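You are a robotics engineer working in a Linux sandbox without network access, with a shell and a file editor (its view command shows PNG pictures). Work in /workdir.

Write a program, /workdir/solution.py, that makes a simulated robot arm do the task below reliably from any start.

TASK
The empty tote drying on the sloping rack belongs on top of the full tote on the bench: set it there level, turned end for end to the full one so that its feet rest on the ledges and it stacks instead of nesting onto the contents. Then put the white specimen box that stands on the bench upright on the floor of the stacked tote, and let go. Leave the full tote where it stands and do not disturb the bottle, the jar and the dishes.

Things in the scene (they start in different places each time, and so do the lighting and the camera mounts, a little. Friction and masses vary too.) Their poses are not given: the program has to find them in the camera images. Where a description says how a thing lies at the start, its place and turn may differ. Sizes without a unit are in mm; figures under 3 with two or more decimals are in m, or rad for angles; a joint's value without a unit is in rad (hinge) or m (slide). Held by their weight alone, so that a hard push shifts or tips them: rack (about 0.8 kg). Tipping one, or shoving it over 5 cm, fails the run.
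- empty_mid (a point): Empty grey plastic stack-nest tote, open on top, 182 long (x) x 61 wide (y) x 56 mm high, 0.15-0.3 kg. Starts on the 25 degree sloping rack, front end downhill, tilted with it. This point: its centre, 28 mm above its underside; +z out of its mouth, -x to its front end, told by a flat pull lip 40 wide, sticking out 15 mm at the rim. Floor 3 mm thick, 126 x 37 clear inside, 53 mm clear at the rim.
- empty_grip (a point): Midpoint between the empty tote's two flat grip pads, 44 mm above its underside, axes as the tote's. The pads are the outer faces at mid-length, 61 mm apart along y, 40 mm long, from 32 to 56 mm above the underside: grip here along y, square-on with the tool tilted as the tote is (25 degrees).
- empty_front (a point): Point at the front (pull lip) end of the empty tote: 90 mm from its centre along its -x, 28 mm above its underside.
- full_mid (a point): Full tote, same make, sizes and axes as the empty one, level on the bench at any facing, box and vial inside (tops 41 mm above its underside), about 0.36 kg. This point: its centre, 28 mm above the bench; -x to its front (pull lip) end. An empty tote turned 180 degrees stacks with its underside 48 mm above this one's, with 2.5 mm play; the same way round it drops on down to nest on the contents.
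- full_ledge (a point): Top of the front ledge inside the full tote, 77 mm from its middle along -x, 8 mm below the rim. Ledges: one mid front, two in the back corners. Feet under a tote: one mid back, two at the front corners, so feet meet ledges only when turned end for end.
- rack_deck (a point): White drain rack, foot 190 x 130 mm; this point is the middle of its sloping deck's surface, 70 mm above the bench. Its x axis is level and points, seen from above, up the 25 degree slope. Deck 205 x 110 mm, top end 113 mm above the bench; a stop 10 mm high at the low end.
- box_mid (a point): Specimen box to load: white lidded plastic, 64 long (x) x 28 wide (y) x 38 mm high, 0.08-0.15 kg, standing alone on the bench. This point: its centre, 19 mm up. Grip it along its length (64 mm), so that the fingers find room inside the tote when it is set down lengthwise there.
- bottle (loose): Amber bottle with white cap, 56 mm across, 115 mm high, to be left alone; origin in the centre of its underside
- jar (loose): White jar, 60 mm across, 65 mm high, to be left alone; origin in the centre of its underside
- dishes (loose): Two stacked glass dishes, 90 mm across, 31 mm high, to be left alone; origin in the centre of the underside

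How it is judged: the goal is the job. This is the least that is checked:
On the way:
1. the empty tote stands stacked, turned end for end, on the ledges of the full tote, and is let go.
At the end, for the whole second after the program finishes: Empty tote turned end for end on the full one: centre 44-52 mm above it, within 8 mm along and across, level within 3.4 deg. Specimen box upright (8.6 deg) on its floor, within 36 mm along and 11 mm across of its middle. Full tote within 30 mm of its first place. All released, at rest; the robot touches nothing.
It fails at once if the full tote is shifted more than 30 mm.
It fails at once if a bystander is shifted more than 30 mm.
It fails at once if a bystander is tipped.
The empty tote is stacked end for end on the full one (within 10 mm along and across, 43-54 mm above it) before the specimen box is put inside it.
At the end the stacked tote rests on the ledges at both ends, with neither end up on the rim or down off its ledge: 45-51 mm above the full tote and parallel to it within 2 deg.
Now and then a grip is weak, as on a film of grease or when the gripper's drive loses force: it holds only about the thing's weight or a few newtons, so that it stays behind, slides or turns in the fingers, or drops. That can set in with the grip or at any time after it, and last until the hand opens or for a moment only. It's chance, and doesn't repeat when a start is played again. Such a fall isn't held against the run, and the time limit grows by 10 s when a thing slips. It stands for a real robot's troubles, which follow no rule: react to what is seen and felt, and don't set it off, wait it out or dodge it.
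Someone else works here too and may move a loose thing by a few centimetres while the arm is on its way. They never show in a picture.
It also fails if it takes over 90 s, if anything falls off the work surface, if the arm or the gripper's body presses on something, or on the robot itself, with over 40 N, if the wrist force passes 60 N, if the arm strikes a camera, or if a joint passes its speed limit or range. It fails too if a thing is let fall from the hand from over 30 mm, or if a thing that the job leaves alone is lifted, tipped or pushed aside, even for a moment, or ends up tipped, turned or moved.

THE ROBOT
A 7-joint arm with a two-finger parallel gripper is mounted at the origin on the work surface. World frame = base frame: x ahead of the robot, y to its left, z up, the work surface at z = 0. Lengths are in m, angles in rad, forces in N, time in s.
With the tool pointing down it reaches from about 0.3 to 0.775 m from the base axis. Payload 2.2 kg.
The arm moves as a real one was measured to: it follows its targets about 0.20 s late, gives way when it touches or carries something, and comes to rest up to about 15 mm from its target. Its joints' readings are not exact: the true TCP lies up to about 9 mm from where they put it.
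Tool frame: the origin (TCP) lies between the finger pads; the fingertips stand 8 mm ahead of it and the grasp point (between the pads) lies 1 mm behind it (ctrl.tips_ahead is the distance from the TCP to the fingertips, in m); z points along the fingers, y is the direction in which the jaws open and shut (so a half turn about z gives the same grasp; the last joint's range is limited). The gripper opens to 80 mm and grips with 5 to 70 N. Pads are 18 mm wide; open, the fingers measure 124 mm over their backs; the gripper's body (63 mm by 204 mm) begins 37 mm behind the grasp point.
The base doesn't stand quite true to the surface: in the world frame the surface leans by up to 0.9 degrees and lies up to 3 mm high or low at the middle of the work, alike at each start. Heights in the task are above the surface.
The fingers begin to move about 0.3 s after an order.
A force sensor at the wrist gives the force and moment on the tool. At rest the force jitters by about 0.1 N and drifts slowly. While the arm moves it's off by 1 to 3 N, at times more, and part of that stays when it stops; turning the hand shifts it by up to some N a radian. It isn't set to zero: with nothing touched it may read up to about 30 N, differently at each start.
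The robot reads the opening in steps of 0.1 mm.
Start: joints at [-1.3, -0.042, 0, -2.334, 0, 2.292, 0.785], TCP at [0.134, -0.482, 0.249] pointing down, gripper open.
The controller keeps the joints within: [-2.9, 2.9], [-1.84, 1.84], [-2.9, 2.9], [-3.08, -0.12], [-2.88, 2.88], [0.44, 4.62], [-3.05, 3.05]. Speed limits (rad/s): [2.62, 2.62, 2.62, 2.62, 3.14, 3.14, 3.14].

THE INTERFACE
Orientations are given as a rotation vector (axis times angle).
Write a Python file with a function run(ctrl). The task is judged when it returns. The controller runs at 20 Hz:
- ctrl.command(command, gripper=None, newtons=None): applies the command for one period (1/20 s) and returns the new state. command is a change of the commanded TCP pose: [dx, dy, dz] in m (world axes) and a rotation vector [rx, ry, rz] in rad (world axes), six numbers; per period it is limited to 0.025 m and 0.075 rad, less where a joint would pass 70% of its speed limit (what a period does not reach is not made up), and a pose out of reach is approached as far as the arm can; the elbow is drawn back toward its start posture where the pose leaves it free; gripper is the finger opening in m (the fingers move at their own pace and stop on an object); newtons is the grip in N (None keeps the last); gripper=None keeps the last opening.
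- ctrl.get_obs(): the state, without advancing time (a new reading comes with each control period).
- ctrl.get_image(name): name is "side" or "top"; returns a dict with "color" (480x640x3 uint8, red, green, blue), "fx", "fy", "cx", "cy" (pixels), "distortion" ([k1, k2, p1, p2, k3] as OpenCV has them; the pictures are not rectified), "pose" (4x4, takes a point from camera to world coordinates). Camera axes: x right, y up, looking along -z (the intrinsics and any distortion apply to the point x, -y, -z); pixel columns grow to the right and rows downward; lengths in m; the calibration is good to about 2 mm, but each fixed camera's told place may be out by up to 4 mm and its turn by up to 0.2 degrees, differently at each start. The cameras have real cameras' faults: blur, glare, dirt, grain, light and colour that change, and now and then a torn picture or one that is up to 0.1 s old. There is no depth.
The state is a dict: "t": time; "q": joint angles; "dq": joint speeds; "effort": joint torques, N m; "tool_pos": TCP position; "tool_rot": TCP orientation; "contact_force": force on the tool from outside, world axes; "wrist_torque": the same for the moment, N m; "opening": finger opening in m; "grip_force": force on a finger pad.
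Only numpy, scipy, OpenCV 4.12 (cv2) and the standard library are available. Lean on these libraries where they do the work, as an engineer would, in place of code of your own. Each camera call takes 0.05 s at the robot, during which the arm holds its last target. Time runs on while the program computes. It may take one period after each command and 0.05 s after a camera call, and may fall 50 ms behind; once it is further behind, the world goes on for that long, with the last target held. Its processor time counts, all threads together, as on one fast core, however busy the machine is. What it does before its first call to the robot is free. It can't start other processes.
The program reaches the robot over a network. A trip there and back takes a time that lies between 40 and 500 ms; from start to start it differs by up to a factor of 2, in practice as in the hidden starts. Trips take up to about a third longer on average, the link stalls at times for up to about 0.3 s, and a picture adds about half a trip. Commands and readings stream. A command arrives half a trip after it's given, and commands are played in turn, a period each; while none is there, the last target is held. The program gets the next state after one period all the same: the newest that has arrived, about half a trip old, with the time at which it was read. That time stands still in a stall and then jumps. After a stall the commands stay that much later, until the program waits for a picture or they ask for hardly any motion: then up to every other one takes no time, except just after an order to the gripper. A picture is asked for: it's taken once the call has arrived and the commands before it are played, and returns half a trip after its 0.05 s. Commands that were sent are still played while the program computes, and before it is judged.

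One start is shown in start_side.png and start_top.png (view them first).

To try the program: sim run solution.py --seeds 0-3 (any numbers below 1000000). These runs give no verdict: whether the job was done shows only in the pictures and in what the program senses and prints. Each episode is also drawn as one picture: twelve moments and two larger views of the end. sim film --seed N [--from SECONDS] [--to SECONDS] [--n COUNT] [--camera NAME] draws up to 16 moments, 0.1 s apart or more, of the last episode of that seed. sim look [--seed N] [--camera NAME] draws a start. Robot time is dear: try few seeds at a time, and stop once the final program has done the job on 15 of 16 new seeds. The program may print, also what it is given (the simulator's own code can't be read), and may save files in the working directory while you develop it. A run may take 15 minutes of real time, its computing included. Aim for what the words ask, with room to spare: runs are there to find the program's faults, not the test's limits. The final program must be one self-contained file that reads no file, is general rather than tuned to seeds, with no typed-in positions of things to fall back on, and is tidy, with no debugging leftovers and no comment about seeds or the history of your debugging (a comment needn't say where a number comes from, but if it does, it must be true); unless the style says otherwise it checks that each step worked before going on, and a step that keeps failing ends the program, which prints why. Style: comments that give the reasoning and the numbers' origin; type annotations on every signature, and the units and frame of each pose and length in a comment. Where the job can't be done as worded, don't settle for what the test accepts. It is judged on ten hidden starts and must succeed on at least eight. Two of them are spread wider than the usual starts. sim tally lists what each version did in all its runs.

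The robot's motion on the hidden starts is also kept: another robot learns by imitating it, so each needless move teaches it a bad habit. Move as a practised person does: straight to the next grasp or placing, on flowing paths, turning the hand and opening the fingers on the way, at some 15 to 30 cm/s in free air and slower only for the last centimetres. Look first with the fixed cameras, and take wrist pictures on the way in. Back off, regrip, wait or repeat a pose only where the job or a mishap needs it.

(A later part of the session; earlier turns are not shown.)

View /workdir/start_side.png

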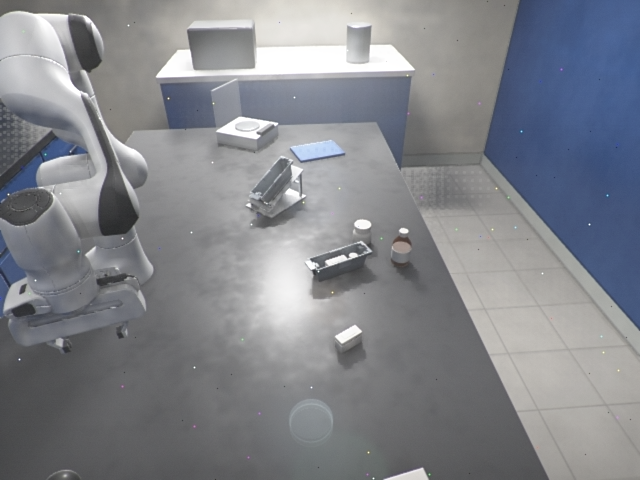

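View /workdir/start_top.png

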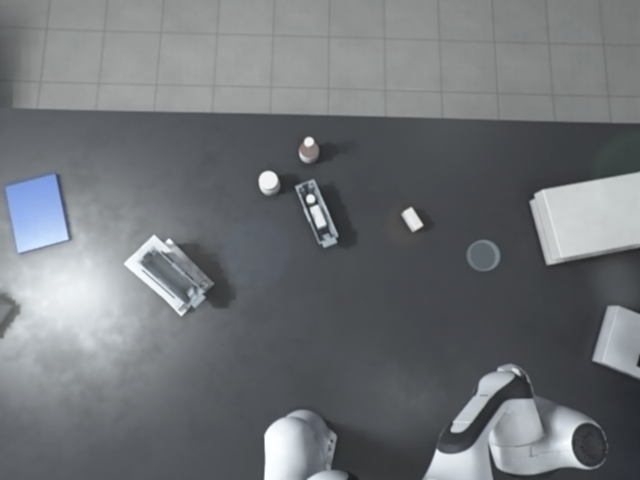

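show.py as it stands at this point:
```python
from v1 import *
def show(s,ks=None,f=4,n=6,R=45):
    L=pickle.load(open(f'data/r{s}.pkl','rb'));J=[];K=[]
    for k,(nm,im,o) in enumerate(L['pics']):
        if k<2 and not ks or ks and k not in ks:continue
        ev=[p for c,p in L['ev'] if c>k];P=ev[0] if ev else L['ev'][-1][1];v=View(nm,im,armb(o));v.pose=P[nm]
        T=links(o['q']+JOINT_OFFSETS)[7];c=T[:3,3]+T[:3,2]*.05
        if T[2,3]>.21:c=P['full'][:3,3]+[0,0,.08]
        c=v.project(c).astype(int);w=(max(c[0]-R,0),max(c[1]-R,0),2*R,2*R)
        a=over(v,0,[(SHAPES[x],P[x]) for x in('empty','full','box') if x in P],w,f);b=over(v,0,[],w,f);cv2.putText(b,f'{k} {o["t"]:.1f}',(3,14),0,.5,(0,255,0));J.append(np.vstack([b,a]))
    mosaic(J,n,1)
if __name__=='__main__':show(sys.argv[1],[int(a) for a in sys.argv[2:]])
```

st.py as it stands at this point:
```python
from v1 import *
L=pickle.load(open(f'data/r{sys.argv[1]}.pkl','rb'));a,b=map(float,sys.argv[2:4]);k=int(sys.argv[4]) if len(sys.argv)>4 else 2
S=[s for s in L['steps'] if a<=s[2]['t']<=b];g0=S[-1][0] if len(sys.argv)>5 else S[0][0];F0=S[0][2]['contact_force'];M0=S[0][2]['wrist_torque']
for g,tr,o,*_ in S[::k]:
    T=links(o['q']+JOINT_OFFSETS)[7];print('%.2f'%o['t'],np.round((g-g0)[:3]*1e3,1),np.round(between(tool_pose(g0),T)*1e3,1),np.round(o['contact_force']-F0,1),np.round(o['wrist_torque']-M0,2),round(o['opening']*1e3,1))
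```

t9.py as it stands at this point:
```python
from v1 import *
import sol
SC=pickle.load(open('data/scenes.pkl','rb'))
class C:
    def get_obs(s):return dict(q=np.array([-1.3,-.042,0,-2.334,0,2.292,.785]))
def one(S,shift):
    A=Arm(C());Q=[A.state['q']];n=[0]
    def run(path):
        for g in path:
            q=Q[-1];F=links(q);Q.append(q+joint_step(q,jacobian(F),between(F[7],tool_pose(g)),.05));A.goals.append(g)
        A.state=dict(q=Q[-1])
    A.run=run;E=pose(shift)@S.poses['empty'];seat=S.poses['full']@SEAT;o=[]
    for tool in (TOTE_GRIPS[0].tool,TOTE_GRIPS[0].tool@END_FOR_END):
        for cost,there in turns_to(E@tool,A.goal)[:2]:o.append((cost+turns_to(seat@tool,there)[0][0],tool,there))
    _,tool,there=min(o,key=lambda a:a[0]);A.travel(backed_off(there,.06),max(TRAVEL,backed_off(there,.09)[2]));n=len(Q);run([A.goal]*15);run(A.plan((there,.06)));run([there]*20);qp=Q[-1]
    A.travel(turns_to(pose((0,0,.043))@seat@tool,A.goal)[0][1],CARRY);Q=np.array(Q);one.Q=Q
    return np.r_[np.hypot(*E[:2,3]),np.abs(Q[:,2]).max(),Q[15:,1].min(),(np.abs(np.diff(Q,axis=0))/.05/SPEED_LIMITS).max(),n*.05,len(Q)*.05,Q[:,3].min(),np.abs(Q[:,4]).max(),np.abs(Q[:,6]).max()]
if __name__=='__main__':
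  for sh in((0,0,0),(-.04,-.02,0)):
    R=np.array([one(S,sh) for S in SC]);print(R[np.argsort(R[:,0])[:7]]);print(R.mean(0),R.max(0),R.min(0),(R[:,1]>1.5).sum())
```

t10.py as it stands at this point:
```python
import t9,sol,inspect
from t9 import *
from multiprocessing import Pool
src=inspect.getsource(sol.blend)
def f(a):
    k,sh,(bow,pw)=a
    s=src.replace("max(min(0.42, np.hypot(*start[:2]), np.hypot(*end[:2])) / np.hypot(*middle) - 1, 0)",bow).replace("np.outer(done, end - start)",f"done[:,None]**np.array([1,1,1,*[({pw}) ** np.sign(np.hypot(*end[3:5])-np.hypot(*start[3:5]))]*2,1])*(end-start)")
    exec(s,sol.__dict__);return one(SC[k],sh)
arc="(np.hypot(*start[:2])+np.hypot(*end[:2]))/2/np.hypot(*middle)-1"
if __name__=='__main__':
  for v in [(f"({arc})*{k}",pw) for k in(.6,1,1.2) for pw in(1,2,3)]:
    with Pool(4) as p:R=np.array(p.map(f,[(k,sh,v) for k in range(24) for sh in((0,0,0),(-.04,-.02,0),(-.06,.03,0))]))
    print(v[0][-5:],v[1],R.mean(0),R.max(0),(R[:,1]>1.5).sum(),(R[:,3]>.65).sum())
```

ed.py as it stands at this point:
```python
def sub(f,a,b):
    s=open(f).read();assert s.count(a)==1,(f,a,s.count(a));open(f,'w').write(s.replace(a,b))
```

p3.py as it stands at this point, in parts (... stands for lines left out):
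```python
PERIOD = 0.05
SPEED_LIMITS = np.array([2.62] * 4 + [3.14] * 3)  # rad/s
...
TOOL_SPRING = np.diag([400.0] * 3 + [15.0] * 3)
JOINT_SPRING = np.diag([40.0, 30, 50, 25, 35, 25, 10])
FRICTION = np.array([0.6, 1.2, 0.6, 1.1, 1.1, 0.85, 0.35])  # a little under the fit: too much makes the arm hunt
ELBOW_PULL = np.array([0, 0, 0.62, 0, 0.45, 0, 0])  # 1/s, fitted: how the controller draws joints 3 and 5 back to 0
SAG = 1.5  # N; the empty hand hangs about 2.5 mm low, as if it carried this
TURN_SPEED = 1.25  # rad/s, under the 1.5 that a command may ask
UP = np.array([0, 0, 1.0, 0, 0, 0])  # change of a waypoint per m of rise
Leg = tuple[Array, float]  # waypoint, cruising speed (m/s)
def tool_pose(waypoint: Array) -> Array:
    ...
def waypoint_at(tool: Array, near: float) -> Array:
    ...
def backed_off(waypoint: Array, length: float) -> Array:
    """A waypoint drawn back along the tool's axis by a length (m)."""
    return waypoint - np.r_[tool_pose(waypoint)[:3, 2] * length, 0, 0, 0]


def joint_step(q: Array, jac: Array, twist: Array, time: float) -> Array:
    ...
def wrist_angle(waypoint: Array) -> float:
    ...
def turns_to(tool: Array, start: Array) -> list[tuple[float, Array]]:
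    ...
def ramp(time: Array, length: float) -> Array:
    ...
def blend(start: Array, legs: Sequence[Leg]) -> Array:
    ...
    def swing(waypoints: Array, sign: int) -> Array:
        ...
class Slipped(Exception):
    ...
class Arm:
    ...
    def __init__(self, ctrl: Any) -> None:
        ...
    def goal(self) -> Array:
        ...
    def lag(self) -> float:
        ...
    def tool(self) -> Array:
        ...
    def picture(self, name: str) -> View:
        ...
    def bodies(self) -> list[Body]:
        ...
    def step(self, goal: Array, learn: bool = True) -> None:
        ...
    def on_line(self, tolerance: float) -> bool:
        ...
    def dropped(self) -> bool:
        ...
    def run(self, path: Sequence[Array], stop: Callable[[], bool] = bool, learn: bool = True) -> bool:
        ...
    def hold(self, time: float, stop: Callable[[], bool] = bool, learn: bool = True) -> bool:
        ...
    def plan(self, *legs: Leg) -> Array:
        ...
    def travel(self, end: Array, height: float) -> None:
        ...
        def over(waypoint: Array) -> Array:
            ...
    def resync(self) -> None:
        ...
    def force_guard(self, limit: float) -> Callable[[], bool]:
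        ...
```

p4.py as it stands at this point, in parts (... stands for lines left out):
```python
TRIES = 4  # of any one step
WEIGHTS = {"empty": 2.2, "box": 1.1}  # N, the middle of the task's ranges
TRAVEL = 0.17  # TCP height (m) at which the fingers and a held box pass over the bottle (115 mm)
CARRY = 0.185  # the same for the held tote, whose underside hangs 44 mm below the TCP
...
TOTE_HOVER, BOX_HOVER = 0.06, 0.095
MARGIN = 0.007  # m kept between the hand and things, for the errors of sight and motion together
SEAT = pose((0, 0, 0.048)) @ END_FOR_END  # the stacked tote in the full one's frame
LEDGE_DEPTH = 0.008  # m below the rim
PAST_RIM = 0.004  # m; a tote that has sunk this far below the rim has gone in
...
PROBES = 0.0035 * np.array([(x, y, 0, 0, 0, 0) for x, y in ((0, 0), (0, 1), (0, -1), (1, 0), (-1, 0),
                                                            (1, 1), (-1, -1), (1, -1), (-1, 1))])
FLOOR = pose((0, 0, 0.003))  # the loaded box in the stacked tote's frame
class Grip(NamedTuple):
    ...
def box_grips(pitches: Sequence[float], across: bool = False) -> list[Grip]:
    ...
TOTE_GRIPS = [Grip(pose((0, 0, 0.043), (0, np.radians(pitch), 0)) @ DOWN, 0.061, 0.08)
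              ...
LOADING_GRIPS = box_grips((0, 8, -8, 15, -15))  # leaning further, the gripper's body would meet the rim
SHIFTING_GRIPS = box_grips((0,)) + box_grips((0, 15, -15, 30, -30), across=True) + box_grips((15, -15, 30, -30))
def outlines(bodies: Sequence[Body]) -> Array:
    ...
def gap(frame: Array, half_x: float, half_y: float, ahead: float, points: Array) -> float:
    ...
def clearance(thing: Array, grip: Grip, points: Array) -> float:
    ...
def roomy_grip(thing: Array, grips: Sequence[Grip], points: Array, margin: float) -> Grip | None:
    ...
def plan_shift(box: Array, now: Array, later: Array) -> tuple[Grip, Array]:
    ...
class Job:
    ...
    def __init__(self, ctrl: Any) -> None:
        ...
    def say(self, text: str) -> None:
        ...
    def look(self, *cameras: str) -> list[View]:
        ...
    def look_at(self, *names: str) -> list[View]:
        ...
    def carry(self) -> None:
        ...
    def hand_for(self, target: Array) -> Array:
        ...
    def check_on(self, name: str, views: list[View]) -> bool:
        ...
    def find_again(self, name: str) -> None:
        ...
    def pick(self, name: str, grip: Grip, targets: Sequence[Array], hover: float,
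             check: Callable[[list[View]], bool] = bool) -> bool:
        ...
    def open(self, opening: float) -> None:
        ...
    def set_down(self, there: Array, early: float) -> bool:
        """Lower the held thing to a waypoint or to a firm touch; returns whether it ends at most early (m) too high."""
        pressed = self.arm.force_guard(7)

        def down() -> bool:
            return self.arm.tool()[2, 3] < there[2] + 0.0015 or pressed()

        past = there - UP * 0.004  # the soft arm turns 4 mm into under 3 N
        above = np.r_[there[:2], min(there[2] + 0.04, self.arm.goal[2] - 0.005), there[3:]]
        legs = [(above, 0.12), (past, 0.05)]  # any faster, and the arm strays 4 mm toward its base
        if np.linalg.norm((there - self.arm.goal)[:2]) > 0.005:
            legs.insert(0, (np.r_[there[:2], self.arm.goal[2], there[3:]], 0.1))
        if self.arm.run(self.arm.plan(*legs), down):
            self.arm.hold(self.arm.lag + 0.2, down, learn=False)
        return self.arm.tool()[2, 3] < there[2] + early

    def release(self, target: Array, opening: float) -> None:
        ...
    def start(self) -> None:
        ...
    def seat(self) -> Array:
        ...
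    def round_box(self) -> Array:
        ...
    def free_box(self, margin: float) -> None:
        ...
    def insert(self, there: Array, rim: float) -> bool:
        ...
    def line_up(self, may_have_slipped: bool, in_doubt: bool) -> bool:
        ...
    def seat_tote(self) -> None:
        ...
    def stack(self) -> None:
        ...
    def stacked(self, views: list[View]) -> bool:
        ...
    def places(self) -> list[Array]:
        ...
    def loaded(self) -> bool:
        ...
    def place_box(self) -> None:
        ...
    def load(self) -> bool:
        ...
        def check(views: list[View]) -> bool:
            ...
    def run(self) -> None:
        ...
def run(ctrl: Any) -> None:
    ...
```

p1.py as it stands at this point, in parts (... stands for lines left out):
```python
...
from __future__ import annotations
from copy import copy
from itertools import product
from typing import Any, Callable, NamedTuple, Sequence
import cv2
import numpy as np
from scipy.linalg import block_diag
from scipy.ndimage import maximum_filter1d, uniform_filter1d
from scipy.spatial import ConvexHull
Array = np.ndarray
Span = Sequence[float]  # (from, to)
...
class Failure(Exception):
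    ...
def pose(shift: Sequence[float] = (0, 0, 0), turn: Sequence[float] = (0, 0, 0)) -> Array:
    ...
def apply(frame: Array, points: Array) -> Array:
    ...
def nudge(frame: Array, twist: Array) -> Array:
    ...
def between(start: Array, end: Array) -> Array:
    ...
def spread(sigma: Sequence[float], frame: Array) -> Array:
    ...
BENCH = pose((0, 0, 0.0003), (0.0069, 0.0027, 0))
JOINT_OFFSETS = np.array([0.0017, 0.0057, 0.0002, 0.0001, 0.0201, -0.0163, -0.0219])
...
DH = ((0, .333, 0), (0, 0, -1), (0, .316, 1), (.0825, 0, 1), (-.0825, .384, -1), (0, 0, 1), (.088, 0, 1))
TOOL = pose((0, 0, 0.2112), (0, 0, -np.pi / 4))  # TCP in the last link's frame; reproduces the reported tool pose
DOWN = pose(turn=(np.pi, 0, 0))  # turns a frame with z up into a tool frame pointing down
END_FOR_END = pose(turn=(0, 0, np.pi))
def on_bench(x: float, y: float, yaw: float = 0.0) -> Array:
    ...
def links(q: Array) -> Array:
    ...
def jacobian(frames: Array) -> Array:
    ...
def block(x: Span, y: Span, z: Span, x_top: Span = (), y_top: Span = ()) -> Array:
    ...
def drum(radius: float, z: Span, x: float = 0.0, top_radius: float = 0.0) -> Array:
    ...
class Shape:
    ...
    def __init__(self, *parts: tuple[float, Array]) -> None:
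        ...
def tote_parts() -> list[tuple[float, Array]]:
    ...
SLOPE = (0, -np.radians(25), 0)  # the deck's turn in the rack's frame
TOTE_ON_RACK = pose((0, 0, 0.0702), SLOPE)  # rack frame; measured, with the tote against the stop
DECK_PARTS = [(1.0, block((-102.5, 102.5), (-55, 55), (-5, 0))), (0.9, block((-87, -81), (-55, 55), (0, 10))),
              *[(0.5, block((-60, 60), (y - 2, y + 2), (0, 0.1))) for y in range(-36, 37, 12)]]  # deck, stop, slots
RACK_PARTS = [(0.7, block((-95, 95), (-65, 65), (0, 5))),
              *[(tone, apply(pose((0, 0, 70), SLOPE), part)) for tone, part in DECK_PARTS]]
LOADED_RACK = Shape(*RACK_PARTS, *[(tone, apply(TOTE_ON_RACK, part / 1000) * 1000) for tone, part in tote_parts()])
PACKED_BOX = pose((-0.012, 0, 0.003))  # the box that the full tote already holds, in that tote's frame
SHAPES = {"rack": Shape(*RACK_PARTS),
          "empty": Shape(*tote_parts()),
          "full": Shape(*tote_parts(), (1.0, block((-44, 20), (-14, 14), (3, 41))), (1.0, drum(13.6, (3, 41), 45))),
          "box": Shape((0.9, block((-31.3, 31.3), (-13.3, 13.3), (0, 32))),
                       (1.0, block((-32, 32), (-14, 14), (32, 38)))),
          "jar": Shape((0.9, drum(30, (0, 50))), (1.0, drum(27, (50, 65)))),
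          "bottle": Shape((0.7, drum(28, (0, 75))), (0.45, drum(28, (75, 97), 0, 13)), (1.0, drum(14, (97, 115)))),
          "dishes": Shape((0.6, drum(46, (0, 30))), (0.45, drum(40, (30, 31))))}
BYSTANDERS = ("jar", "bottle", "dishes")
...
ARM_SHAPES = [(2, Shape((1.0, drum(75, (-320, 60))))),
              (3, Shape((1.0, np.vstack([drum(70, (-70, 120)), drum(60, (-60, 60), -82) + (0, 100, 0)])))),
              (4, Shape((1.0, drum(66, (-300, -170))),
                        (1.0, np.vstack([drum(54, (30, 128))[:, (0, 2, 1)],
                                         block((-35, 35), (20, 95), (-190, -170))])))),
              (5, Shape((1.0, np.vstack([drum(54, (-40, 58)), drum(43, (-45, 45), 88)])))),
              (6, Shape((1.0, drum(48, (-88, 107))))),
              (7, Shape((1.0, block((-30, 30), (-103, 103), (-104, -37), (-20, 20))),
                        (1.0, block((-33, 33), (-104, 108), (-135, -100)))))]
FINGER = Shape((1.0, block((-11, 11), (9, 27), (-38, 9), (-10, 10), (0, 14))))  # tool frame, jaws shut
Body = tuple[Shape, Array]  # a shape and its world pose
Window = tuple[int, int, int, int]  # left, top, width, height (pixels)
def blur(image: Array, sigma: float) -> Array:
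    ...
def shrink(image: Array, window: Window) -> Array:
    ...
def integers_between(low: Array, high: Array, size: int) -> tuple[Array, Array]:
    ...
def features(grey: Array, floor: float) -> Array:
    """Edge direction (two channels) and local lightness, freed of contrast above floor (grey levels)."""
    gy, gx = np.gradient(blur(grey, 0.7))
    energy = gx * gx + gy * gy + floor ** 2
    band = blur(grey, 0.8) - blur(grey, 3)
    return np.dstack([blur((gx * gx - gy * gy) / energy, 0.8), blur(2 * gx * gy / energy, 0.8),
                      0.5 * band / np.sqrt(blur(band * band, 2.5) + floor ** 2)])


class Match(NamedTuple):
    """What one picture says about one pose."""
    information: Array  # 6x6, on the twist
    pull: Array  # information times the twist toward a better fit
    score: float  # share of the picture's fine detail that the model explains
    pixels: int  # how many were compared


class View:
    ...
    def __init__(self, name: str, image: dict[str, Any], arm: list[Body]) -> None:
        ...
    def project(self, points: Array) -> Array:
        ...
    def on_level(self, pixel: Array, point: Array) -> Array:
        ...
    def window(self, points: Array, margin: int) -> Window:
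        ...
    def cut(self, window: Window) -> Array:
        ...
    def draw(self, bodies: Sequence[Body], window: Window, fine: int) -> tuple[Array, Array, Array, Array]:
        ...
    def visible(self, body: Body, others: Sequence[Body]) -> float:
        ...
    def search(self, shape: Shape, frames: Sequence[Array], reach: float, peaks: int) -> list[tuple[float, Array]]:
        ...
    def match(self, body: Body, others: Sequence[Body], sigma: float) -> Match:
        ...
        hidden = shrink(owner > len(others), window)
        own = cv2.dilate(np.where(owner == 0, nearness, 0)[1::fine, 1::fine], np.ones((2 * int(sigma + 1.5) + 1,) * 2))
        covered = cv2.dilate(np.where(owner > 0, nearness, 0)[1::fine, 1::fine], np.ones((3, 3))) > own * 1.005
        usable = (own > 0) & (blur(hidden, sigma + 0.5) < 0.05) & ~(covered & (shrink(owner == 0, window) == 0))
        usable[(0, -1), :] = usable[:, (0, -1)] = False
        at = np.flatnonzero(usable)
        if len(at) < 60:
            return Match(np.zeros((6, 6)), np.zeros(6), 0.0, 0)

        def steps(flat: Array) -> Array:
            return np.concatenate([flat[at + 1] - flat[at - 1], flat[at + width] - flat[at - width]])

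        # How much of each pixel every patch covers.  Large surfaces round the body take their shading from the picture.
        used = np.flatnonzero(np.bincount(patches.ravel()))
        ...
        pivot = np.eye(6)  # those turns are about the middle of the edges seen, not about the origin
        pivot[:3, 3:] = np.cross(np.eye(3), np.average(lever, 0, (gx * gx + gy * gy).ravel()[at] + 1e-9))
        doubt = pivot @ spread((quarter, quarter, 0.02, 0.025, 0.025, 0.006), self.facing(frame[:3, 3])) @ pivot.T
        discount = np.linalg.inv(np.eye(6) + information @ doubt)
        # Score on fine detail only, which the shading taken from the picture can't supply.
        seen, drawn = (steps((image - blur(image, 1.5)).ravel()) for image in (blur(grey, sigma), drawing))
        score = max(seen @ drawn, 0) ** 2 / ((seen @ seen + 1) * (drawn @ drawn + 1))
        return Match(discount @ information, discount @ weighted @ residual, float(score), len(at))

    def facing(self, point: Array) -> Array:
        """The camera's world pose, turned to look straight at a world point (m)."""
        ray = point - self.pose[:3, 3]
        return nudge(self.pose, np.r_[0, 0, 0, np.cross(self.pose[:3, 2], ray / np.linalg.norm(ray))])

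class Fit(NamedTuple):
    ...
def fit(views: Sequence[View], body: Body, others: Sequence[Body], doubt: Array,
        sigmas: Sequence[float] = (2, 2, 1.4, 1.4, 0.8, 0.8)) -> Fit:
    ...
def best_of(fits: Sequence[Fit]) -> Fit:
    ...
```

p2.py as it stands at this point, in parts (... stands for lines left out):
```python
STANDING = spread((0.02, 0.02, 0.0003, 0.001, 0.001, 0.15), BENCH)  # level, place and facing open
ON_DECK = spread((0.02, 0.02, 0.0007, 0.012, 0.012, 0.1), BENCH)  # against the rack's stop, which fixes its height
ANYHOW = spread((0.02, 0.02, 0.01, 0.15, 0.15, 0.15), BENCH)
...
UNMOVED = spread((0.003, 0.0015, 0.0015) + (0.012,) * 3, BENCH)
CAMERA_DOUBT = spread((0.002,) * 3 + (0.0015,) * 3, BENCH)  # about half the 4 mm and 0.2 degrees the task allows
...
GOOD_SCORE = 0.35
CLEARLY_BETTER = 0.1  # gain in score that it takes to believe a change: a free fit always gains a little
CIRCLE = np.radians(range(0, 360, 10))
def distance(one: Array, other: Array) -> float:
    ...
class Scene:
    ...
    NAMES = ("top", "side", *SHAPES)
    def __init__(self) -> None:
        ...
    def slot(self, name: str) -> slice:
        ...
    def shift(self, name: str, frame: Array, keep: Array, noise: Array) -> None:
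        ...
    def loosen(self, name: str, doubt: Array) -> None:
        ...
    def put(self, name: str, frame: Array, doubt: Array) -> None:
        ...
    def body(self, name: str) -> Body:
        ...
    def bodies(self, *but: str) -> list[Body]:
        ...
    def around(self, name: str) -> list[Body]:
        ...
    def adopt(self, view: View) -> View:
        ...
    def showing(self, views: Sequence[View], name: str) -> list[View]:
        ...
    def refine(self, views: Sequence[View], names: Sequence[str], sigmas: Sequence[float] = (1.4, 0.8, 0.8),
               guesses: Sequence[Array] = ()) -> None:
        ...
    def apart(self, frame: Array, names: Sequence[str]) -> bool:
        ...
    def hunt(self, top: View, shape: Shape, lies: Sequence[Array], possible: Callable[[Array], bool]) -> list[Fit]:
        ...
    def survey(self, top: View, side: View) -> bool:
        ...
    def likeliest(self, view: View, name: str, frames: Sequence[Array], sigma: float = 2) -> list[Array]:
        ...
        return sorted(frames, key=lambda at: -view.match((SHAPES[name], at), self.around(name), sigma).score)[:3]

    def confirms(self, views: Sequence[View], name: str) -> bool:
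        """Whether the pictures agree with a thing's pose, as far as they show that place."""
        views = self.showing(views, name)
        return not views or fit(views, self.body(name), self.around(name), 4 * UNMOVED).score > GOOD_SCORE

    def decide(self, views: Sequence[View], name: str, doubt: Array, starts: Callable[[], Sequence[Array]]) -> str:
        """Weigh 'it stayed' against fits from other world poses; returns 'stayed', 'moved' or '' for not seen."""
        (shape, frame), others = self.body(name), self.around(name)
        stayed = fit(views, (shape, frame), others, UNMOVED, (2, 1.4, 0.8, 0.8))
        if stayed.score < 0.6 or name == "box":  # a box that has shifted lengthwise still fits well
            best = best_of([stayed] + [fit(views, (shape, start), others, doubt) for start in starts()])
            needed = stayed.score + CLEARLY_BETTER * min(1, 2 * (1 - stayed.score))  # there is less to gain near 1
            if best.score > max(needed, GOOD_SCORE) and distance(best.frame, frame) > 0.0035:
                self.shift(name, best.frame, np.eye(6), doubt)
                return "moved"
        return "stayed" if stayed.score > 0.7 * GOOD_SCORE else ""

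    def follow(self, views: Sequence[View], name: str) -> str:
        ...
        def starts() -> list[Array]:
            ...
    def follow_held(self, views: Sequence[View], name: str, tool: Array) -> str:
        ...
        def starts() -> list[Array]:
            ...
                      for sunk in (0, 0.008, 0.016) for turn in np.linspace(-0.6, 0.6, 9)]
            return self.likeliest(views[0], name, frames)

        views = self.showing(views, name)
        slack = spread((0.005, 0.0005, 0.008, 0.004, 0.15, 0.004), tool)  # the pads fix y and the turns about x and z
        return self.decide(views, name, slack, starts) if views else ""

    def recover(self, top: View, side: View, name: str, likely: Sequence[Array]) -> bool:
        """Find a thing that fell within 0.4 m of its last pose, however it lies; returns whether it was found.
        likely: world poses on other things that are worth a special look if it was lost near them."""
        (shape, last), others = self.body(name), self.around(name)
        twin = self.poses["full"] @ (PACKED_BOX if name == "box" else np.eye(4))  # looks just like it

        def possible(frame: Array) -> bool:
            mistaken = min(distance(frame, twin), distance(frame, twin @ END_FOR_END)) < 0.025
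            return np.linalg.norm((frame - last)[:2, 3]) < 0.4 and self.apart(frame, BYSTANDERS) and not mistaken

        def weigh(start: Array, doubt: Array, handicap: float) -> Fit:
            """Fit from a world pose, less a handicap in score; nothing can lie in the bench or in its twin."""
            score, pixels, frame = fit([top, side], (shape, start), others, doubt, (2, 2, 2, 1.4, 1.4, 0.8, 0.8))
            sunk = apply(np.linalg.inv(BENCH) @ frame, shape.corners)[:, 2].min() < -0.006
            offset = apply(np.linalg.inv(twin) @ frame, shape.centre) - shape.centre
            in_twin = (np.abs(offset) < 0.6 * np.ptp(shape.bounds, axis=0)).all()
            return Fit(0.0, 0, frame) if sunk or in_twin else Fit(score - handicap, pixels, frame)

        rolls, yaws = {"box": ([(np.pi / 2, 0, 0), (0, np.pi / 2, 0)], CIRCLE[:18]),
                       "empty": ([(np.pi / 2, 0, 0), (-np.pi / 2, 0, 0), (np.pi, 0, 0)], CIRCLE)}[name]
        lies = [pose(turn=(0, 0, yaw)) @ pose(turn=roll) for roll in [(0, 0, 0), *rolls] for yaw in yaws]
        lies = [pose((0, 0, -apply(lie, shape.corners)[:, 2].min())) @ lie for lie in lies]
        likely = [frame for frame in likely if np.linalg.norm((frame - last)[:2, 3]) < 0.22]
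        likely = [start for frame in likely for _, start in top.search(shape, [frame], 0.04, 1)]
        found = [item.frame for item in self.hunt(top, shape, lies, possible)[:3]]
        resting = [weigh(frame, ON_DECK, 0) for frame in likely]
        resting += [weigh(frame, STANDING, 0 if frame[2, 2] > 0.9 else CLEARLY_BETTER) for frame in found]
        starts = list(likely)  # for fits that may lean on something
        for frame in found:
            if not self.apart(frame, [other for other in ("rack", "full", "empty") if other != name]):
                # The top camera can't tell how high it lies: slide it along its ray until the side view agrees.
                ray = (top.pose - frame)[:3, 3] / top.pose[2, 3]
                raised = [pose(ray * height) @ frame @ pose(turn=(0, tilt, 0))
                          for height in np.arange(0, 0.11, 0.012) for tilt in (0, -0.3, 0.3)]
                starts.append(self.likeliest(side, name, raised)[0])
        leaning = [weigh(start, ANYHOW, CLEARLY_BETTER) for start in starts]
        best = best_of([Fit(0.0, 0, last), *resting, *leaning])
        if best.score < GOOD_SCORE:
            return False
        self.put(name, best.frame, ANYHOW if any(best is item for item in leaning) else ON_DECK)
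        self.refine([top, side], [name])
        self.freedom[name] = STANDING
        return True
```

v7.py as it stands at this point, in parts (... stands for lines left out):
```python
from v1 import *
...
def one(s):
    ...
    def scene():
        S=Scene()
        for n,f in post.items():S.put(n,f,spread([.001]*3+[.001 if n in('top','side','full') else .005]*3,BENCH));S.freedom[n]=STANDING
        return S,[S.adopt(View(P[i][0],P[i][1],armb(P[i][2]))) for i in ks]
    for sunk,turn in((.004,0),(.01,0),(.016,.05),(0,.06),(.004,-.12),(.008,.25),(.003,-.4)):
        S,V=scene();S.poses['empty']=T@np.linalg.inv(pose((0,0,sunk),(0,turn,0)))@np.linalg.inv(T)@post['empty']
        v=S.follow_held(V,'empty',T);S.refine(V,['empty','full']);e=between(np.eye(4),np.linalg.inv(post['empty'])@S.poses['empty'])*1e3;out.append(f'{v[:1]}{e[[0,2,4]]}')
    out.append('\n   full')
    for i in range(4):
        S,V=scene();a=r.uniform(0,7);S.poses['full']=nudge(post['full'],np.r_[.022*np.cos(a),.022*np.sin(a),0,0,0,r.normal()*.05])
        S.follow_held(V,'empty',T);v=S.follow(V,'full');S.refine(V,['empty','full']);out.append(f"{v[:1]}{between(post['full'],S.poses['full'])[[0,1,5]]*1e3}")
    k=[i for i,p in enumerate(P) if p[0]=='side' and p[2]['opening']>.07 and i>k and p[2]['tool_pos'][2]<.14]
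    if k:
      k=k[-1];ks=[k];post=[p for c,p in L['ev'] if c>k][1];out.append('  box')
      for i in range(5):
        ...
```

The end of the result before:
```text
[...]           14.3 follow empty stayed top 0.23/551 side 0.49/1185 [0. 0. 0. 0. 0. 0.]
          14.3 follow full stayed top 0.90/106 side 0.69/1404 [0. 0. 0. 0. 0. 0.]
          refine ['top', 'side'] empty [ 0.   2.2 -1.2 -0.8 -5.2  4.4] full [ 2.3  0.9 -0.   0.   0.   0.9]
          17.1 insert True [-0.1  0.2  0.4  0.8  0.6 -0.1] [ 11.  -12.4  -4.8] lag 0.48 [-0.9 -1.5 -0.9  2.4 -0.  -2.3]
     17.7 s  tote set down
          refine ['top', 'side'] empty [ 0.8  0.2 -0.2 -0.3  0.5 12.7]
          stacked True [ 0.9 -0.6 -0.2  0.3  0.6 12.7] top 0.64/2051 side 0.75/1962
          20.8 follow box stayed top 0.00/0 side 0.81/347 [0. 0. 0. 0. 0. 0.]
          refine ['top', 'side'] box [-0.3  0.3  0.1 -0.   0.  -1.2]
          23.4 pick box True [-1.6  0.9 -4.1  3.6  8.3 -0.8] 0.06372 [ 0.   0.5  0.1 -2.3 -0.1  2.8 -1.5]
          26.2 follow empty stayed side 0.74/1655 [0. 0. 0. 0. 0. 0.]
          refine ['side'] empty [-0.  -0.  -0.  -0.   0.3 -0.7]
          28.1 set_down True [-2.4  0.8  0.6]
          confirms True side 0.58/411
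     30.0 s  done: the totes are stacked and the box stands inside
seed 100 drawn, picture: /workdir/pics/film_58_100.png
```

```bash
cd /workdir; export OPENBLAS_NUM_THREADS=1; python3 - <<'E'
from show import *
L=pickle.load(open('data/r103.pkl','rb'))
for c,p in L['ev']:print(c,p['box'][:3,3]*1e3,p['empty'][:3,3]*1e3)
print([(i,p[0],round(p[2]['t'],1)) for i,p in enumerate(L['pics'])])
J=[]
for k in(0,1,8,9,10,12):
    nm,im,o=L['pics'][k];P=[p for c,p in L['ev'] if c>k];P=P[1] if k in(8,12) else P[0];v=View(nm,im,armb(o));v.pose=P[nm];c=v.project(L['ev'][0][1]['box'][:3,3]).astype(int);w=(c[0]-30,c[1]-35,60,60)
    J.append(np.vstack([over(v,0,[],w,5),over(v,0,[(SHAPES['box'],P['box'])],w,5)]))
mosaic(J,6,1)
E
python3 st.py 100 27.3 29 1 e | cut -c1-120
cat > t10.py <<'E'
import t9,sol
from t9 import *
from multiprocessing import Pool
ob=sol.backed_off
def f(a):
    k,sh,L=a
    def b(w,l):o=ob(w,l);o[3:5]*=max(1-l/L,0);return o
    sol.backed_off=t9.backed_off=b;return one(SC[k],sh)
if __name__=='__main__':
  for v in (9,.2,.12,.09,.07):
    with Pool(4) as p:R=np.array(p.map(f,[(k,sh,v) for k in range(24) for sh in((0,0,0),(-.04,-.02,0),(-.06,.03,0))]))
    print(v,R.mean(0),R.max(0),(R[:,1]>1.5).sum(),(R[:,3]>.65).sum())
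E
python3 t10.py
```

View /workdir/z.png

```text
2 [607.76   5.42  -1.31] [398.5  325.1   72.12]
3 [607.85   5.28  -1.32] [398.4  324.98  72.18]
4 [607.85   5.28  -1.32] [396.72 327.39  72.21]
5 [608.16   5.14  -1.32] [ 463.79 -367.1    96.42]
6 [608.31   5.12  -1.32] [ 470.33 -373.4    93.45]
7 [608.35   5.07  -1.33] [ 469.28 -373.18   91.61]
9 [608.4    3.58  -1.33] [ 469.56 -371.     44.36]
9 [610.68  28.39  -1.33] [ 469.56 -371.     44.36]
11 [607.77 -14.84  -1.7 ] [ 469.55 -370.91   44.38]
13 [607.81 -14.88  -1.69] [ 469.51 -370.91   44.35]
13 [607.65 -14.98  -1.8 ] [ 469.52 -370.85   44.36]
14 [ 467.15 -364.64  130.74] [ 469.47 -370.85   44.36]
[(0, 'top', 0.2), (1, 'side', 0.5), (2, 'side', 6.7), (3, 'top', 10.3), (4, 'side', 15.4), (5, 'side', 20.2), (6, 'side', 24.5), (7, 'top', 30.7), (8, 'side', 31.0), (9, 'top', 38.7), (10, 'side', 38.9), (11, 'top', 41.7), (12, 'side', 42.0), (13, 'side', 48.3), (14, 'side', 52.4)]
27.33 [0. 0. 0.] [-4.3  1.  13.9 -3.   3.4  4.3] [0. 0. 0.] [0. 0. 0.] 63.7
27.38 [ 0.   0.  -2.5] [-4.5  1.  11.6 -2.7  5.1  4.2] [0.4 0.6 0.3] [-0.    0.02  0.  ] 63.7
27.42 [ 0.  0. -5.] [-4.5  1.   9.8 -2.5  6.5  4.1] [0.9 0.2 0.4] [-0.01 -0.01  0.  ] 63.7
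27.48 [ 0.   0.  -7.5] [-4.2  1.   7.9 -2.7  6.   4. ] [ 0.4 -0.4  0.4] [ 0.    0.04 -0.  ] 63.7
27.52 [  0.   0. -10.] [-4.1  1.1  6.7 -2.8  5.   4. ] [ 0.1 -0.1  0.7] [-0.01 -0.01 -0.01] 63.7
27.56 [  0.    0.  -12.5] [-3.9  1.2  5.4 -2.8  3.9  4.1] [ 1.1 -0.3  1.1] [-0.01 -0.03  0.  ] 63.7
27.62 [  0.    0.  -14.9] [-3.8  1.4  3.2 -2.4  3.4  4.2] [ 0.4 -0.3  1.3] [ 0.   -0.01 -0.01] 63.7
27.68 [  0.    0.  -17.1] [-3.9  1.5  1.3 -1.7  4.5  4.1] [ 0.9 -0.5  0.4] [ 0.    0.02 -0.01] 63.7
27.71 [  0.    0.  -19.1] [-3.8  1.4 -0.  -1.2  5.5  4. ] [ 0.8 -0.6  1. ] [0.01 0.02 0.  ] 63.7
27.77 [  0.    0.  -20.9] [-3.3  1.2 -2.5 -0.7  6.7  3.7] [ 0.8 -0.4  1.1] [-0.01 -0.01 -0.  ] 63.7
27.82 [  0.    0.  -22.3] [-2.8  1.  -5.  -0.4  7.3  3.5] [ 0.9 -0.1  1.9] [-0.02 -0.02  0.  ] 63.7
27.88 [  0.    0.  -23.4] [-2.4  0.8 -8.5 -0.   8.1  3. ] [ 0.5 -0.3  1.1] [-0.01 -0.02  0.  ] 63.7
27.91 [  0.    0.  -24.2] [-2.3  0.7 -9.9  0.1  8.3  2.8] [ 0.4 -0.4  1.5] [-0.01 -0.02 -0.01] 63.7
27.98 [  0.    0.  -24.8] [ -2.3   0.7 -14.2   0.6   9.3   2.2] [ 1.1 -1.6  1.5] [-0.01 -0.02 -0.  ] 63.7
28.00 [  0.    0.  -25.1] [ -2.3   0.7 -15.2   0.7   9.5   2.1] [ 1.1 -1.7  1.3] [-0.01 -0.03 -0.01] 63.7
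28.04 [  0.    0.  -25.2] [ -2.3   0.7 -17.6   1.   10.1   1.9] [ 1.2 -1.3  0.6] [-0.01 -0.02  0.01] 63.7
28.10 [  0.    0.  -25.2] [ -2.4   0.8 -20.7   1.4  10.8   1.5] [-11.1   1.9  36.3] [0.9  2.15 0.06] 63.7
28.18 [  0.    0.  -25.2] [ -1.    0.3 -20.6   0.8   6.8   0.8] [-2.3 -0.1 11. ] [0.23 0.5  0.03] 63.7
28.23 [  0.    0.  -25.2] [ -0.5   0.1 -20.6   0.7   5.4   0.5] [-1.3  0.1  8.5] [0.1  0.39 0.  ] 63.7
28.28 [  0.    0.  -25.2] [ -0.2  -0.  -20.6   0.7   4.3   0.3] [-0.9  0.1  7.7] [ 0.02  0.31 -0.  ] 63.7
28.33 [  0.    0.  -25.2] [  0.1  -0.1 -20.6   0.5   3.2   0.2] [-0.4  0.1  7.8] [-0.04  0.3  -0.02] 63.7
28.38 [  0.    0.  -25.2] [  0.4  -0.2 -20.7   0.1   2.2   0.2] [-0.5 -0.1  7.4] [-0.05  0.32 -0.03] 63.7
28.43 [  0.    0.  -25.2] [  0.6  -0.3 -20.7  -0.1   1.4   0.2] [-0.8 -0.1  7.5] [-0.07  0.34 -0.02] 63.7
28.48 [  0.    0.  -25.2] [  0.7  -0.3 -20.7  -0.3   0.9   0.2] [-0.7 -0.2  8.6] [-0.07  0.4  -0.02] 63.7
28.52 [  0.    0.  -25.2] [  0.7  -0.3 -20.7  -0.4   0.8   0.2] [-0.6 -0.3  8.6] [-0.07  0.4  -0.02] 63.7
28.58 [  0.    0.  -25.2] [  0.7  -0.3 -20.7  -0.4   0.7   0.1] [-0.7 -0.2  8.7] [-0.08  0.42 -0.02] 63.7
28.63 [  0.    0.  -25.2] [  0.7  -0.3 -20.7  -0.4   0.7   0.1] [-0.8 -0.2  8.4] [-0.07  0.4  -0.03] 63.7
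28.67 [  0.    0.  -25.2] [  0.7  -0.3 -20.7  -0.4   0.7   0.2] [-0.9 -0.8  8.4] [-0.23  0.43 -0.02] 64.0
28.72 [  0.    0.  -25.2] [  0.5  -0.2 -21.4  -0.2   1.6   0.2] [ 0.9 -0.6  2.1] [-0.01 -0.02 -0.01] 66.6
28.78 [  0.    0.  -25.1] [ -0.2  -0.1 -23.8   0.2   3.9   0.2] [1.6 0.6 1.2] [-0.01 -0.01 -0.01] 72.2
28.80 [  0.   0. -24.] [ -0.4  -0.  -24.5   0.3   4.5   0.2] [ 1.2 -0.1  0.8] [-0.01 -0.   -0.  ] 73.3
28.88 [  0.    0.  -21.3] [ -1.2   0.1 -27.5   0.6   6.8   0.2] [ 1.1 -0.6  2. ] [-0.01 -0.   -0.  ] 75.5
28.91 [  0.    0.  -16.6] [ -1.4   0.1 -28.6   0.8   7.7   0.2] [ 1.1 -0.2  2.2] [-0.01 -0.01  0.01] 75.7
28.94 [ 0.   0.  -9.5] [ -1.5   0.1 -29.4   0.8   8.3   0.2] [ 1.  -0.4  2.3] [-0.01 -0.   -0.  ] 75.9
28.99 [0. 0. 0.] [ -1.4   0.1 -30.2   0.7   8.2   0.2] [ 0.2 -0.8  5.8] [ 0.27 -0.05  0.06] 76.0
9 [ 0.57  0.74 -0.12  0.49  4.36 11.17 -2.62  0.98  1.86] [ 0.71  2.29 -0.04  2.27  5.3  13.85 -2.45  1.75  2.74] 6 5
0.2 [ 0.57  0.59 -0.11  0.52  4.25 11.09 -2.55  0.9   1.89] [ 0.71  1.35 -0.03  5.07  4.85 13.8  -2.42  2.3   3.1 ] 0 3
0.12 [ 0.57  0.58 -0.1   0.51  4.25 11.16 -2.52  0.82  1.87] [ 0.71  0.84 -0.02  1.09  4.85 14.   -2.4   1.99  2.73] 0 3
0.09 [ 0.57  0.58 -0.09  0.53  4.25 11.26 -2.51  0.79  1.87] [ 0.71  0.85 -0.02  1.08  4.85 14.1  -2.4   2.01  2.73] 0 5
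0.07 [ 0.57  0.57 -0.08  0.54  4.26 11.31 -2.51  0.77  1.86] [ 0.71  0.86 -0.02  1.1   4.85 14.1  -2.39  2.03  2.77] 0 6
```

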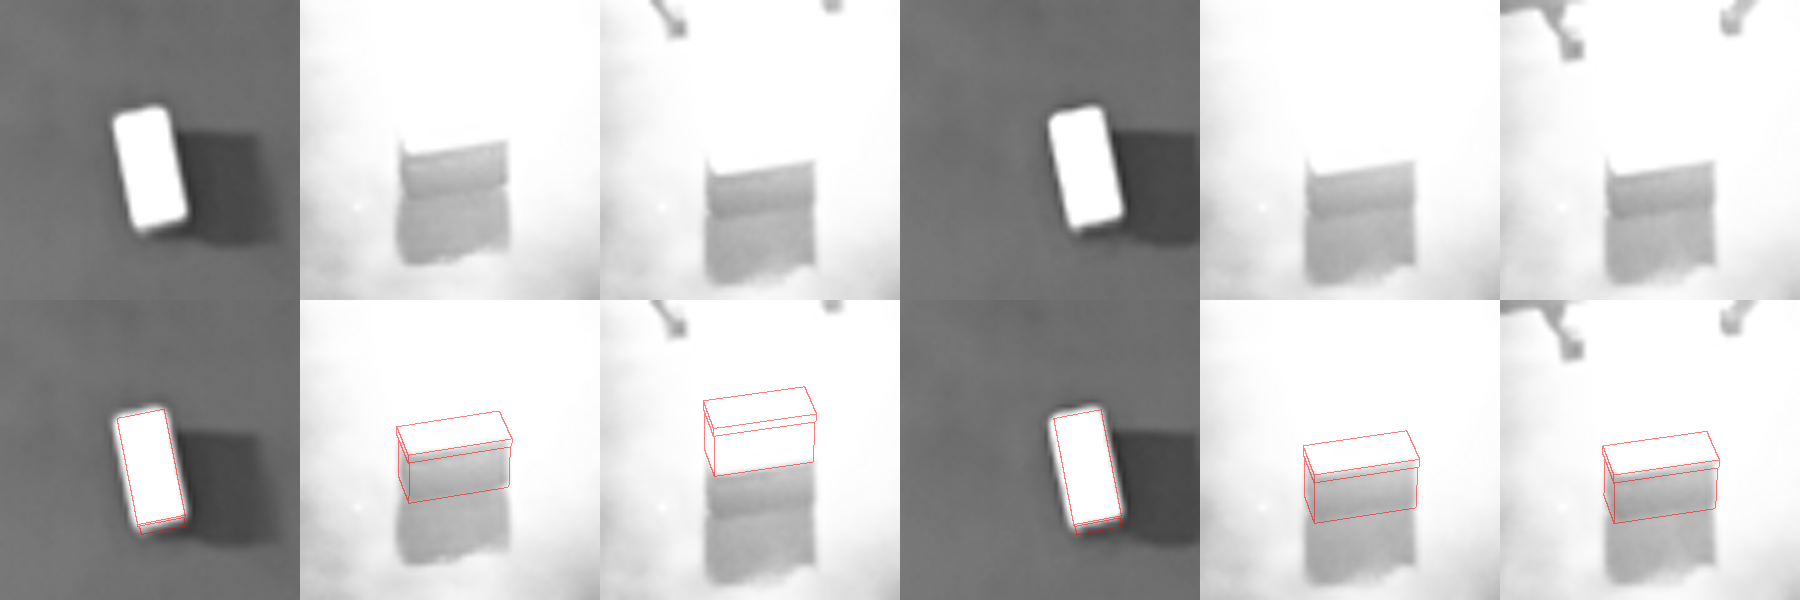

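```bash
cd /workdir; export OPENBLAS_NUM_THREADS=1; python3 - <<'E'
from ed import sub
sub('p3.py','''    """A waypoint drawn back along the tool's axis by a length (m)."""
    return waypoint - np.r_[tool_pose(waypoint)[:3, 2] * length, 0, 0, 0]
''','''    """A waypoint drawn back along the tool's axis by a length (m).  The tool straightens on the way, over 0.12 m:
    left leaning toward the base, it would draw the wrist so far in that the shoulder has to spin."""
    return waypoint - np.r_[tool_pose(waypoint)[:3, 2] * length, waypoint[3:5] * min(length / 0.12, 1), 0]
''')
sub('p4.py','''        above = np.r_[there[:2], min(there[2] + 0.04, self.arm.goal[2] - 0.005), there[3:]]
        legs = [(above, 0.12), (past, 0.05)]  # any faster, and the arm strays 4 mm toward its base
''','''        above = np.r_[there[:2], min(there[2] + 0.04, self.arm.goal[2] - 0.005), there[3:]]
        # Slow for the last 40 mm, or the arm strays some 4 mm toward its base, and slower still for the touch.
        legs = [(above, 0.12), (there + UP * 0.007, 0.05), (past, 0.025)]
''')
sub('p1.py','''    pixels: int  # how many were compared
''','''    pixels: int  # how many were compared
    detail: float  # the amount of fine detail in them, grey levels
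''')
sub('p1.py','np.zeros(6), 0.0, 0)','np.zeros(6), 0.0, 0, 0.0)')
sub('p1.py','float(score), len(at))','float(score), len(at),\n                     float(np.linalg.norm(seen)))')
sub('dbg.py',".8)[2:])",".8)[2:4])")
s=open('p2.py').read();a=s.index("    def decide(");b=s.index("    def recover(")
s=s[:a]+'''    def decide(self, views: Sequence[View], name: str, doubt: Array, rival: Callable[[], Fit]) -> str:
        """Weigh 'it stayed' against a fit elsewhere, which has the twist covariance doubt.
        Returns 'stayed', 'moved' or '' for not seen."""
        stayed = fit(views, self.body(name), self.around(name), UNMOVED, (2, 1.4, 0.8, 0.8))
        if stayed.score < 0.6 or name == "box":  # a box that has shifted lengthwise still fits well
            best = best_of([stayed, rival()])
            needed = stayed.score + CLEARLY_BETTER * min(1, 2 * (1 - stayed.score))  # there is less to gain near 1
            if best.score > max(needed, GOOD_SCORE) and distance(best.frame, self.poses[name]) > 0.0035:
                self.shift(name, best.frame, np.eye(6), doubt)
                return "moved"
        return "stayed" if stayed.score > 0.7 * GOOD_SCORE else ""

    def follow(self, views: Sequence[View], name: str) -> str:
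        """Look for a resting thing where it was and 50 mm round, in case someone moved it; answers as decide does."""
        (shape, frame), others, views = self.body(name), self.around(name), self.showing(views, name)

        def rival() -> Fit:
            turned = [nudge(frame, np.r_[0, 0, 0, 0, 0, yaw]) for yaw in (0, -0.2, 0.2, -0.4, 0.4)]
            beside = [other for other in SHAPES if other != name and self.apart(frame, [other])]
            starts = [at for _, at in views[0].search(shape, turned, 0.05, 2) if self.apart(at, beside)][:2]
            if name == "box":  # partly hidden by the hand, it looks less like a box than its own shadow does
                grid = [pose((x, y, 0)) @ frame for x, y in product(np.linspace(-0.036, 0.036, 7), repeat=2)]
                starts += self.likeliest(views[0], name, [at for at in grid if distance(at, frame) < 0.039])
            # In glare, a fit beside it that takes in only one of its edges scores as well, but explains less.
            return max((fit(views, (shape, start), others, self.freedom[name]) for start in starts or [frame]),
                       key=lambda item: item.score * views[0].match((shape, item.frame), others, 0.8).detail)

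        return self.decide(views, name, self.freedom[name], rival) if views else ""

    def follow_held(self, views: Sequence[View], name: str, tool: Array) -> str:
        """See if a held thing slid or turned between the pads of the TCP (world pose); answers as decide does."""
        (shape, frame), others, views = self.body(name), self.around(name), self.showing(views, name)
        slack = spread((0.005, 0.0005, 0.008, 0.004, 0.15, 0.004), tool)  # the pads fix y and the turns about x and z
        grip = np.linalg.inv(frame) @ tool

        def rival() -> Fit:
            # It can sink 20 mm before it falls and turn about 0.6 rad before it meets the gripper's body, but not rise.
            starts = [tool @ pose((0, 0, sunk), (0, turn, 0)) @ np.linalg.inv(grip)
                      for sunk in (0, 0.008, 0.016) for turn in np.linspace(-0.6, 0.6, 9)]
            fits = [fit(views, (shape, start), others, slack) for start in self.likeliest(views[0], name, starts)]
            fits = [item for item in fits if (np.linalg.inv(tool) @ item.frame @ grip)[2, 3] > -0.003]
            return best_of([Fit(0.0, 0, frame), *fits])

        return self.decide(views, name, slack, rival) if views else ""

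'''+s[b:]
open('p2.py','w').write(s)
E
cat p1.py p2.py p3.py p4.py > sol.py; awk 'length>120{print FILENAME":"FNR": "$0}' p?.py; sed -i 's/for i in range(5):/for i in range(8):/' v7.py; python3 v7.py 2 3 4 9 12 22 30 31 32 33 35 37 38 100 103 | sed 's/m0\.[0-9]*//g; s/  */ /g'
```

```text
2 yaw -94 s[-0. 3. -2.] s[-0. 10. -0.] m[ 1. 1. -16.] s[-3. -1. 56.] s[ 5. 5. -117.] m[ 1. 2. -25.] m[ 1. 2. -24.] 
 full s[ -5. 21. -26.] [ 19. -12. -122.] s[-11. -19. 57.] s[ 5. 21. 39.] box [-0. -0. 0.] [-0. -0. 0.] [-0. -0. 3.] [-0. -0. 1.] [-0. -0. 2.] [-0. -0. 2.] [-0. -0. -0.] [-0. -0. 0.]
3 yaw 156 m[-1. 0. 3.] m[-1. 0. 3.] m[-1. 0. 4.] s[-3. 0. 54.] m[-1. 0. 4.] m[-1. 0. 1.] m[-1. 0. 5.] 
 full m[ 1. -0. 4.] m[ 1. -0. 8.] m[1. 0. 8.] m[ 1. -0. 9.] box [ -2. -1. -11.] [ -2. 2. -10.] [ 28. -40. -164.] [-2. -1. -8.] [ -2. 2. -11.] [ -2. 2. -10.] [ -2. 1. -11.] [ -2. 2. -11.]
4 yaw -32 m[ 1. -0. -1.] m[ 1. -1. 2.] m[ 1. 1. -23.] m[ 1. 2. -29.] m[ 0. -0. -0.] m[ 1. 1. -21.] m[ 0. -0. 1.] 
 full m[ 0. -0. -18.] m[ 0. 0. -20.] m[ 0. -0. -18.] m[ 0. -0. -20.] box [0. 0. 0.] [0. 0. 1.] [ 0. 0. -2.] [0. 0. 0.] [ 0. 0. -1.] [0. 0. 1.] [ 0. 0. -2.] [0. 0. 0.]
9 yaw -121 s[-0. 3. -2.] m[ 1. 1. -24.] m[ 1. 1. -15.] s[-3. -0. 57.] m[ 1. 2. -23.] m[ 1. 1. -23.] m[ 1. 1. -18.] 
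 full m[ 1. -0. 8.] m[1. 0. 8.] m[ 1. -0. 8.] m[ 1. -0. 8.] box [-0. 1. 3.] [-0. 1. 3.] [-0. 0. 1.] [-0. 0. 1.] [-0. 1. 3.] [-0. 1. 3.] [0. 0. 2.] [-0. 0. 1.]
12 yaw 166 s[0. 3. 1.] m[1. 1. 1.] m[1. 1. 2.] s[-2. 0. 55.] m[1. 1. 2.] m[-5. -6. 83.] m[ -7. -13. 82.] 
 full m[-1. -0. 8.] m[-1. -0. 8.] m[-1. -0. 9.] m[-1. -1. 5.] box [ -0. 0. -11.] [-0. 0. -9.] [-0. 1. -9.] [-0. 0. -9.] [-0. 0. -8.] [-0. 0. -9.] [ -0. 0. -10.] [-0. 1. -9.]
22 yaw 95 s[1. 3. 2.] m[ -9. 10. 294.] m[ -7. 9. 250.] s[-3. 0. 60.] m[ -8. 7. 244.] s[ -8. 9. 251.] m[-1. -0. 14.] 
 full m[ -8. 63. -20.] m[ 1. 1. -7.] m[ 1. 1. -4.] m[ 1. 1. -4.] box [ 1. 1. 40.] [ 1. 2. 35.] [ 1. 2. 30.] [ 0. 2. 24.] [ 1. 2. 31.] 0.00[-28. -13. -39.] [ 1. 2. 28.] 0.00[-20. -21. -29.]
30 yaw 131 s[0. 3. 1.] m[-0. -0. 2.] m[-1. -0. 5.] s[-4. 1. 57.] m[-1. 0. 9.] m[-3. 1. 24.] m[-2. 0. 11.] 
 full m[ 1. 1. -7.] m[ 1. 1. -8.] m[ 1. 1. -6.] m[ 1. 1. -7.] box [-0. 1. 2.] [-0. 1. 4.] [-0. 1. -2.] [-0. 1. 4.] [-0. 1. 2.] [-0. 1. 2.] [-0. 1. 2.] [-0. 1. 1.]
31 yaw 46 s[0. 4. 0.] m[ 1. 0. -10.] m[ 0. 1. -2.] s[ 3. 0. -59.] m[ 0. 1. -3.] m[ 1. 0. -7.] m[ 0. 1. -3.] 
 full m[-0. 0. 10.] m[-0. 0. 8.] m[-0. 0. 9.] m[-0. 0. 11.] box [ 0. -0. 1.] [-0. -0. -1.] [ 0. -0. 1.] [ 0. -0. 1.] [ 0. -0. -1.] [ 0. -0. 0.] [-0. -0. -1.] [ 0. -0. 1.]
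32 yaw 153 s[0. 3. 2.] m[-1. 2. 12.] m[-1. 2. 12.] s[-3. 1. 56.] m[-1. 2. 14.] m[-1. 3. 23.] m[-1. 2. 14.] 
 full m[ 0. 0. -12.] m[ 0. 0. -12.] m[ 0. 0. -11.] m[ 0. 0. -12.] box [ 0. 4. -10.] [-0. 3. -9.] [ 0. 4. -8.] [ -0. 4. -11.] [-0. -0. 1.] [ 0. 4. -6.] [-0. 2. -2.] [-0. 2. -1.]
33 yaw 88 s[0. 3. 1.] s[ 0. 10. 1.] m[-0. 0. -3.] s[-3. 1. 56.] m[-0. 0. 0.] m[-0. -0. -7.] m[-0. 0. 1.] 
 full m[ 1. -1. -2.] m[ 1. -1. -1.] m[ 0. -1. -1.] m[ 0. -1. 0.] box [-0. 0. 1.] [-0. -0. -2.] [-0. -0. -1.] [-0. -0. 1.] [-0. 0. 1.] [ 0. -0. -3.] [-0. 0. 0.] [-0. -0. -1.]
35 yaw 61 s[1. 3. 2.] m[1. 1. 5.] m[1. 0. 0.] s[-3. 0. 58.] m[ 1. -0. -6.] m[ 1. 0. -3.] m[ 3. -1. -18.] 
 full m[ 1. 1. -4.] m[ 1. 1. -4.] m[ 1. 1. -4.] m[ 1. 1. -5.] box [-0. 0. 2.] [-0. 0. 3.] [-0. 0. 3.] [-0. 0. 2.] [-0. 0. 2.] [-0. 0. 2.] [-0. 0. 3.] [-0. 0. 4.]
37 yaw -114 s[ 0. 4. -1.] m[ 1. 3. -26.] m[ 2. 4. -32.] s[-3. -0. 57.] s[ 5. 5. -114.] m[ 2. 4. -36.] m[ 2. 3. -28.] 
 full m[ 0. -2. -5.] m[ 0. -1. -4.] m[ 0. -1. -4.] m[ 0. -1. -5.] box [ 0. 0. -1.] [ 0. -0. -1.] [ 0. -0. -1.] [ 0. -0. -1.] [ 0. 0. -0.] [-0. 0. -1.] [ 0. -0. -1.] [ 0. 0. -1.]
38 yaw 67 s[0. 4. 1.] m[ 0. -0. -12.] m[ -0. -1. -14.] s[-3. 1. 57.] m[-0. -0. -9.] m[ 1. -1. -18.] m[-0. -0. -7.] 
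 full m[ 0. -1. 1.] [21. 6. 44.] m[ 0. -1. -1.] m[ 0. -1. 0.] box [-0. 0. 1.] [-0. -0. 1.] [-0. 0. -0.] [-0. 0. 1.] [-0. 0. 1.] [-0. 0. 0.] [-0. 1. 2.] [-0. 0. 1.]
100 yaw -116 m[ 0. 2. -13.] m[ 0. 2. -11.] m[ 0. 2. -13.] s[-3. -0. 58.] m[ 0. 2. -12.] m[-1. 1. -1.] m[ 0. 2. -10.] 
 full m[ 0. -0. 0.] m[ 0. -0. 1.] m[ 0. -0. 0.] m[ 0. -1. 1.] box [ -1. 2. -16.] [ -1. 2. -15.] [ -1. 2. -17.] [ -1. 2. -18.] [ -1. 2. -15.] [ -1. 2. -17.] [ -1. 2. -17.] [ -1. 2. -18.]
103 yaw 90 m[ 0. 1. -4.] m[-1. -0. -4.] m[ 0. 2. 11.] m[-3. -2. 0.] m[-1. 0. 1.] m[ -0. -0. -12.] m[-1. -0. 3.] 
 full m[ 0. -1. 4.] s[ 6. 21. -60.] m[ 0. -1. 3.] [-10. 20. -30.] box [ -5. -32. -77.] [ -2. -1. -42.] [ -1. -1. -27.] [ -2. -1. -42.] s0.17[ 2. 12. 9.] [ -1. -1. -29.] [ -2. -1. -42.] [ -5. -32. -83.]
```

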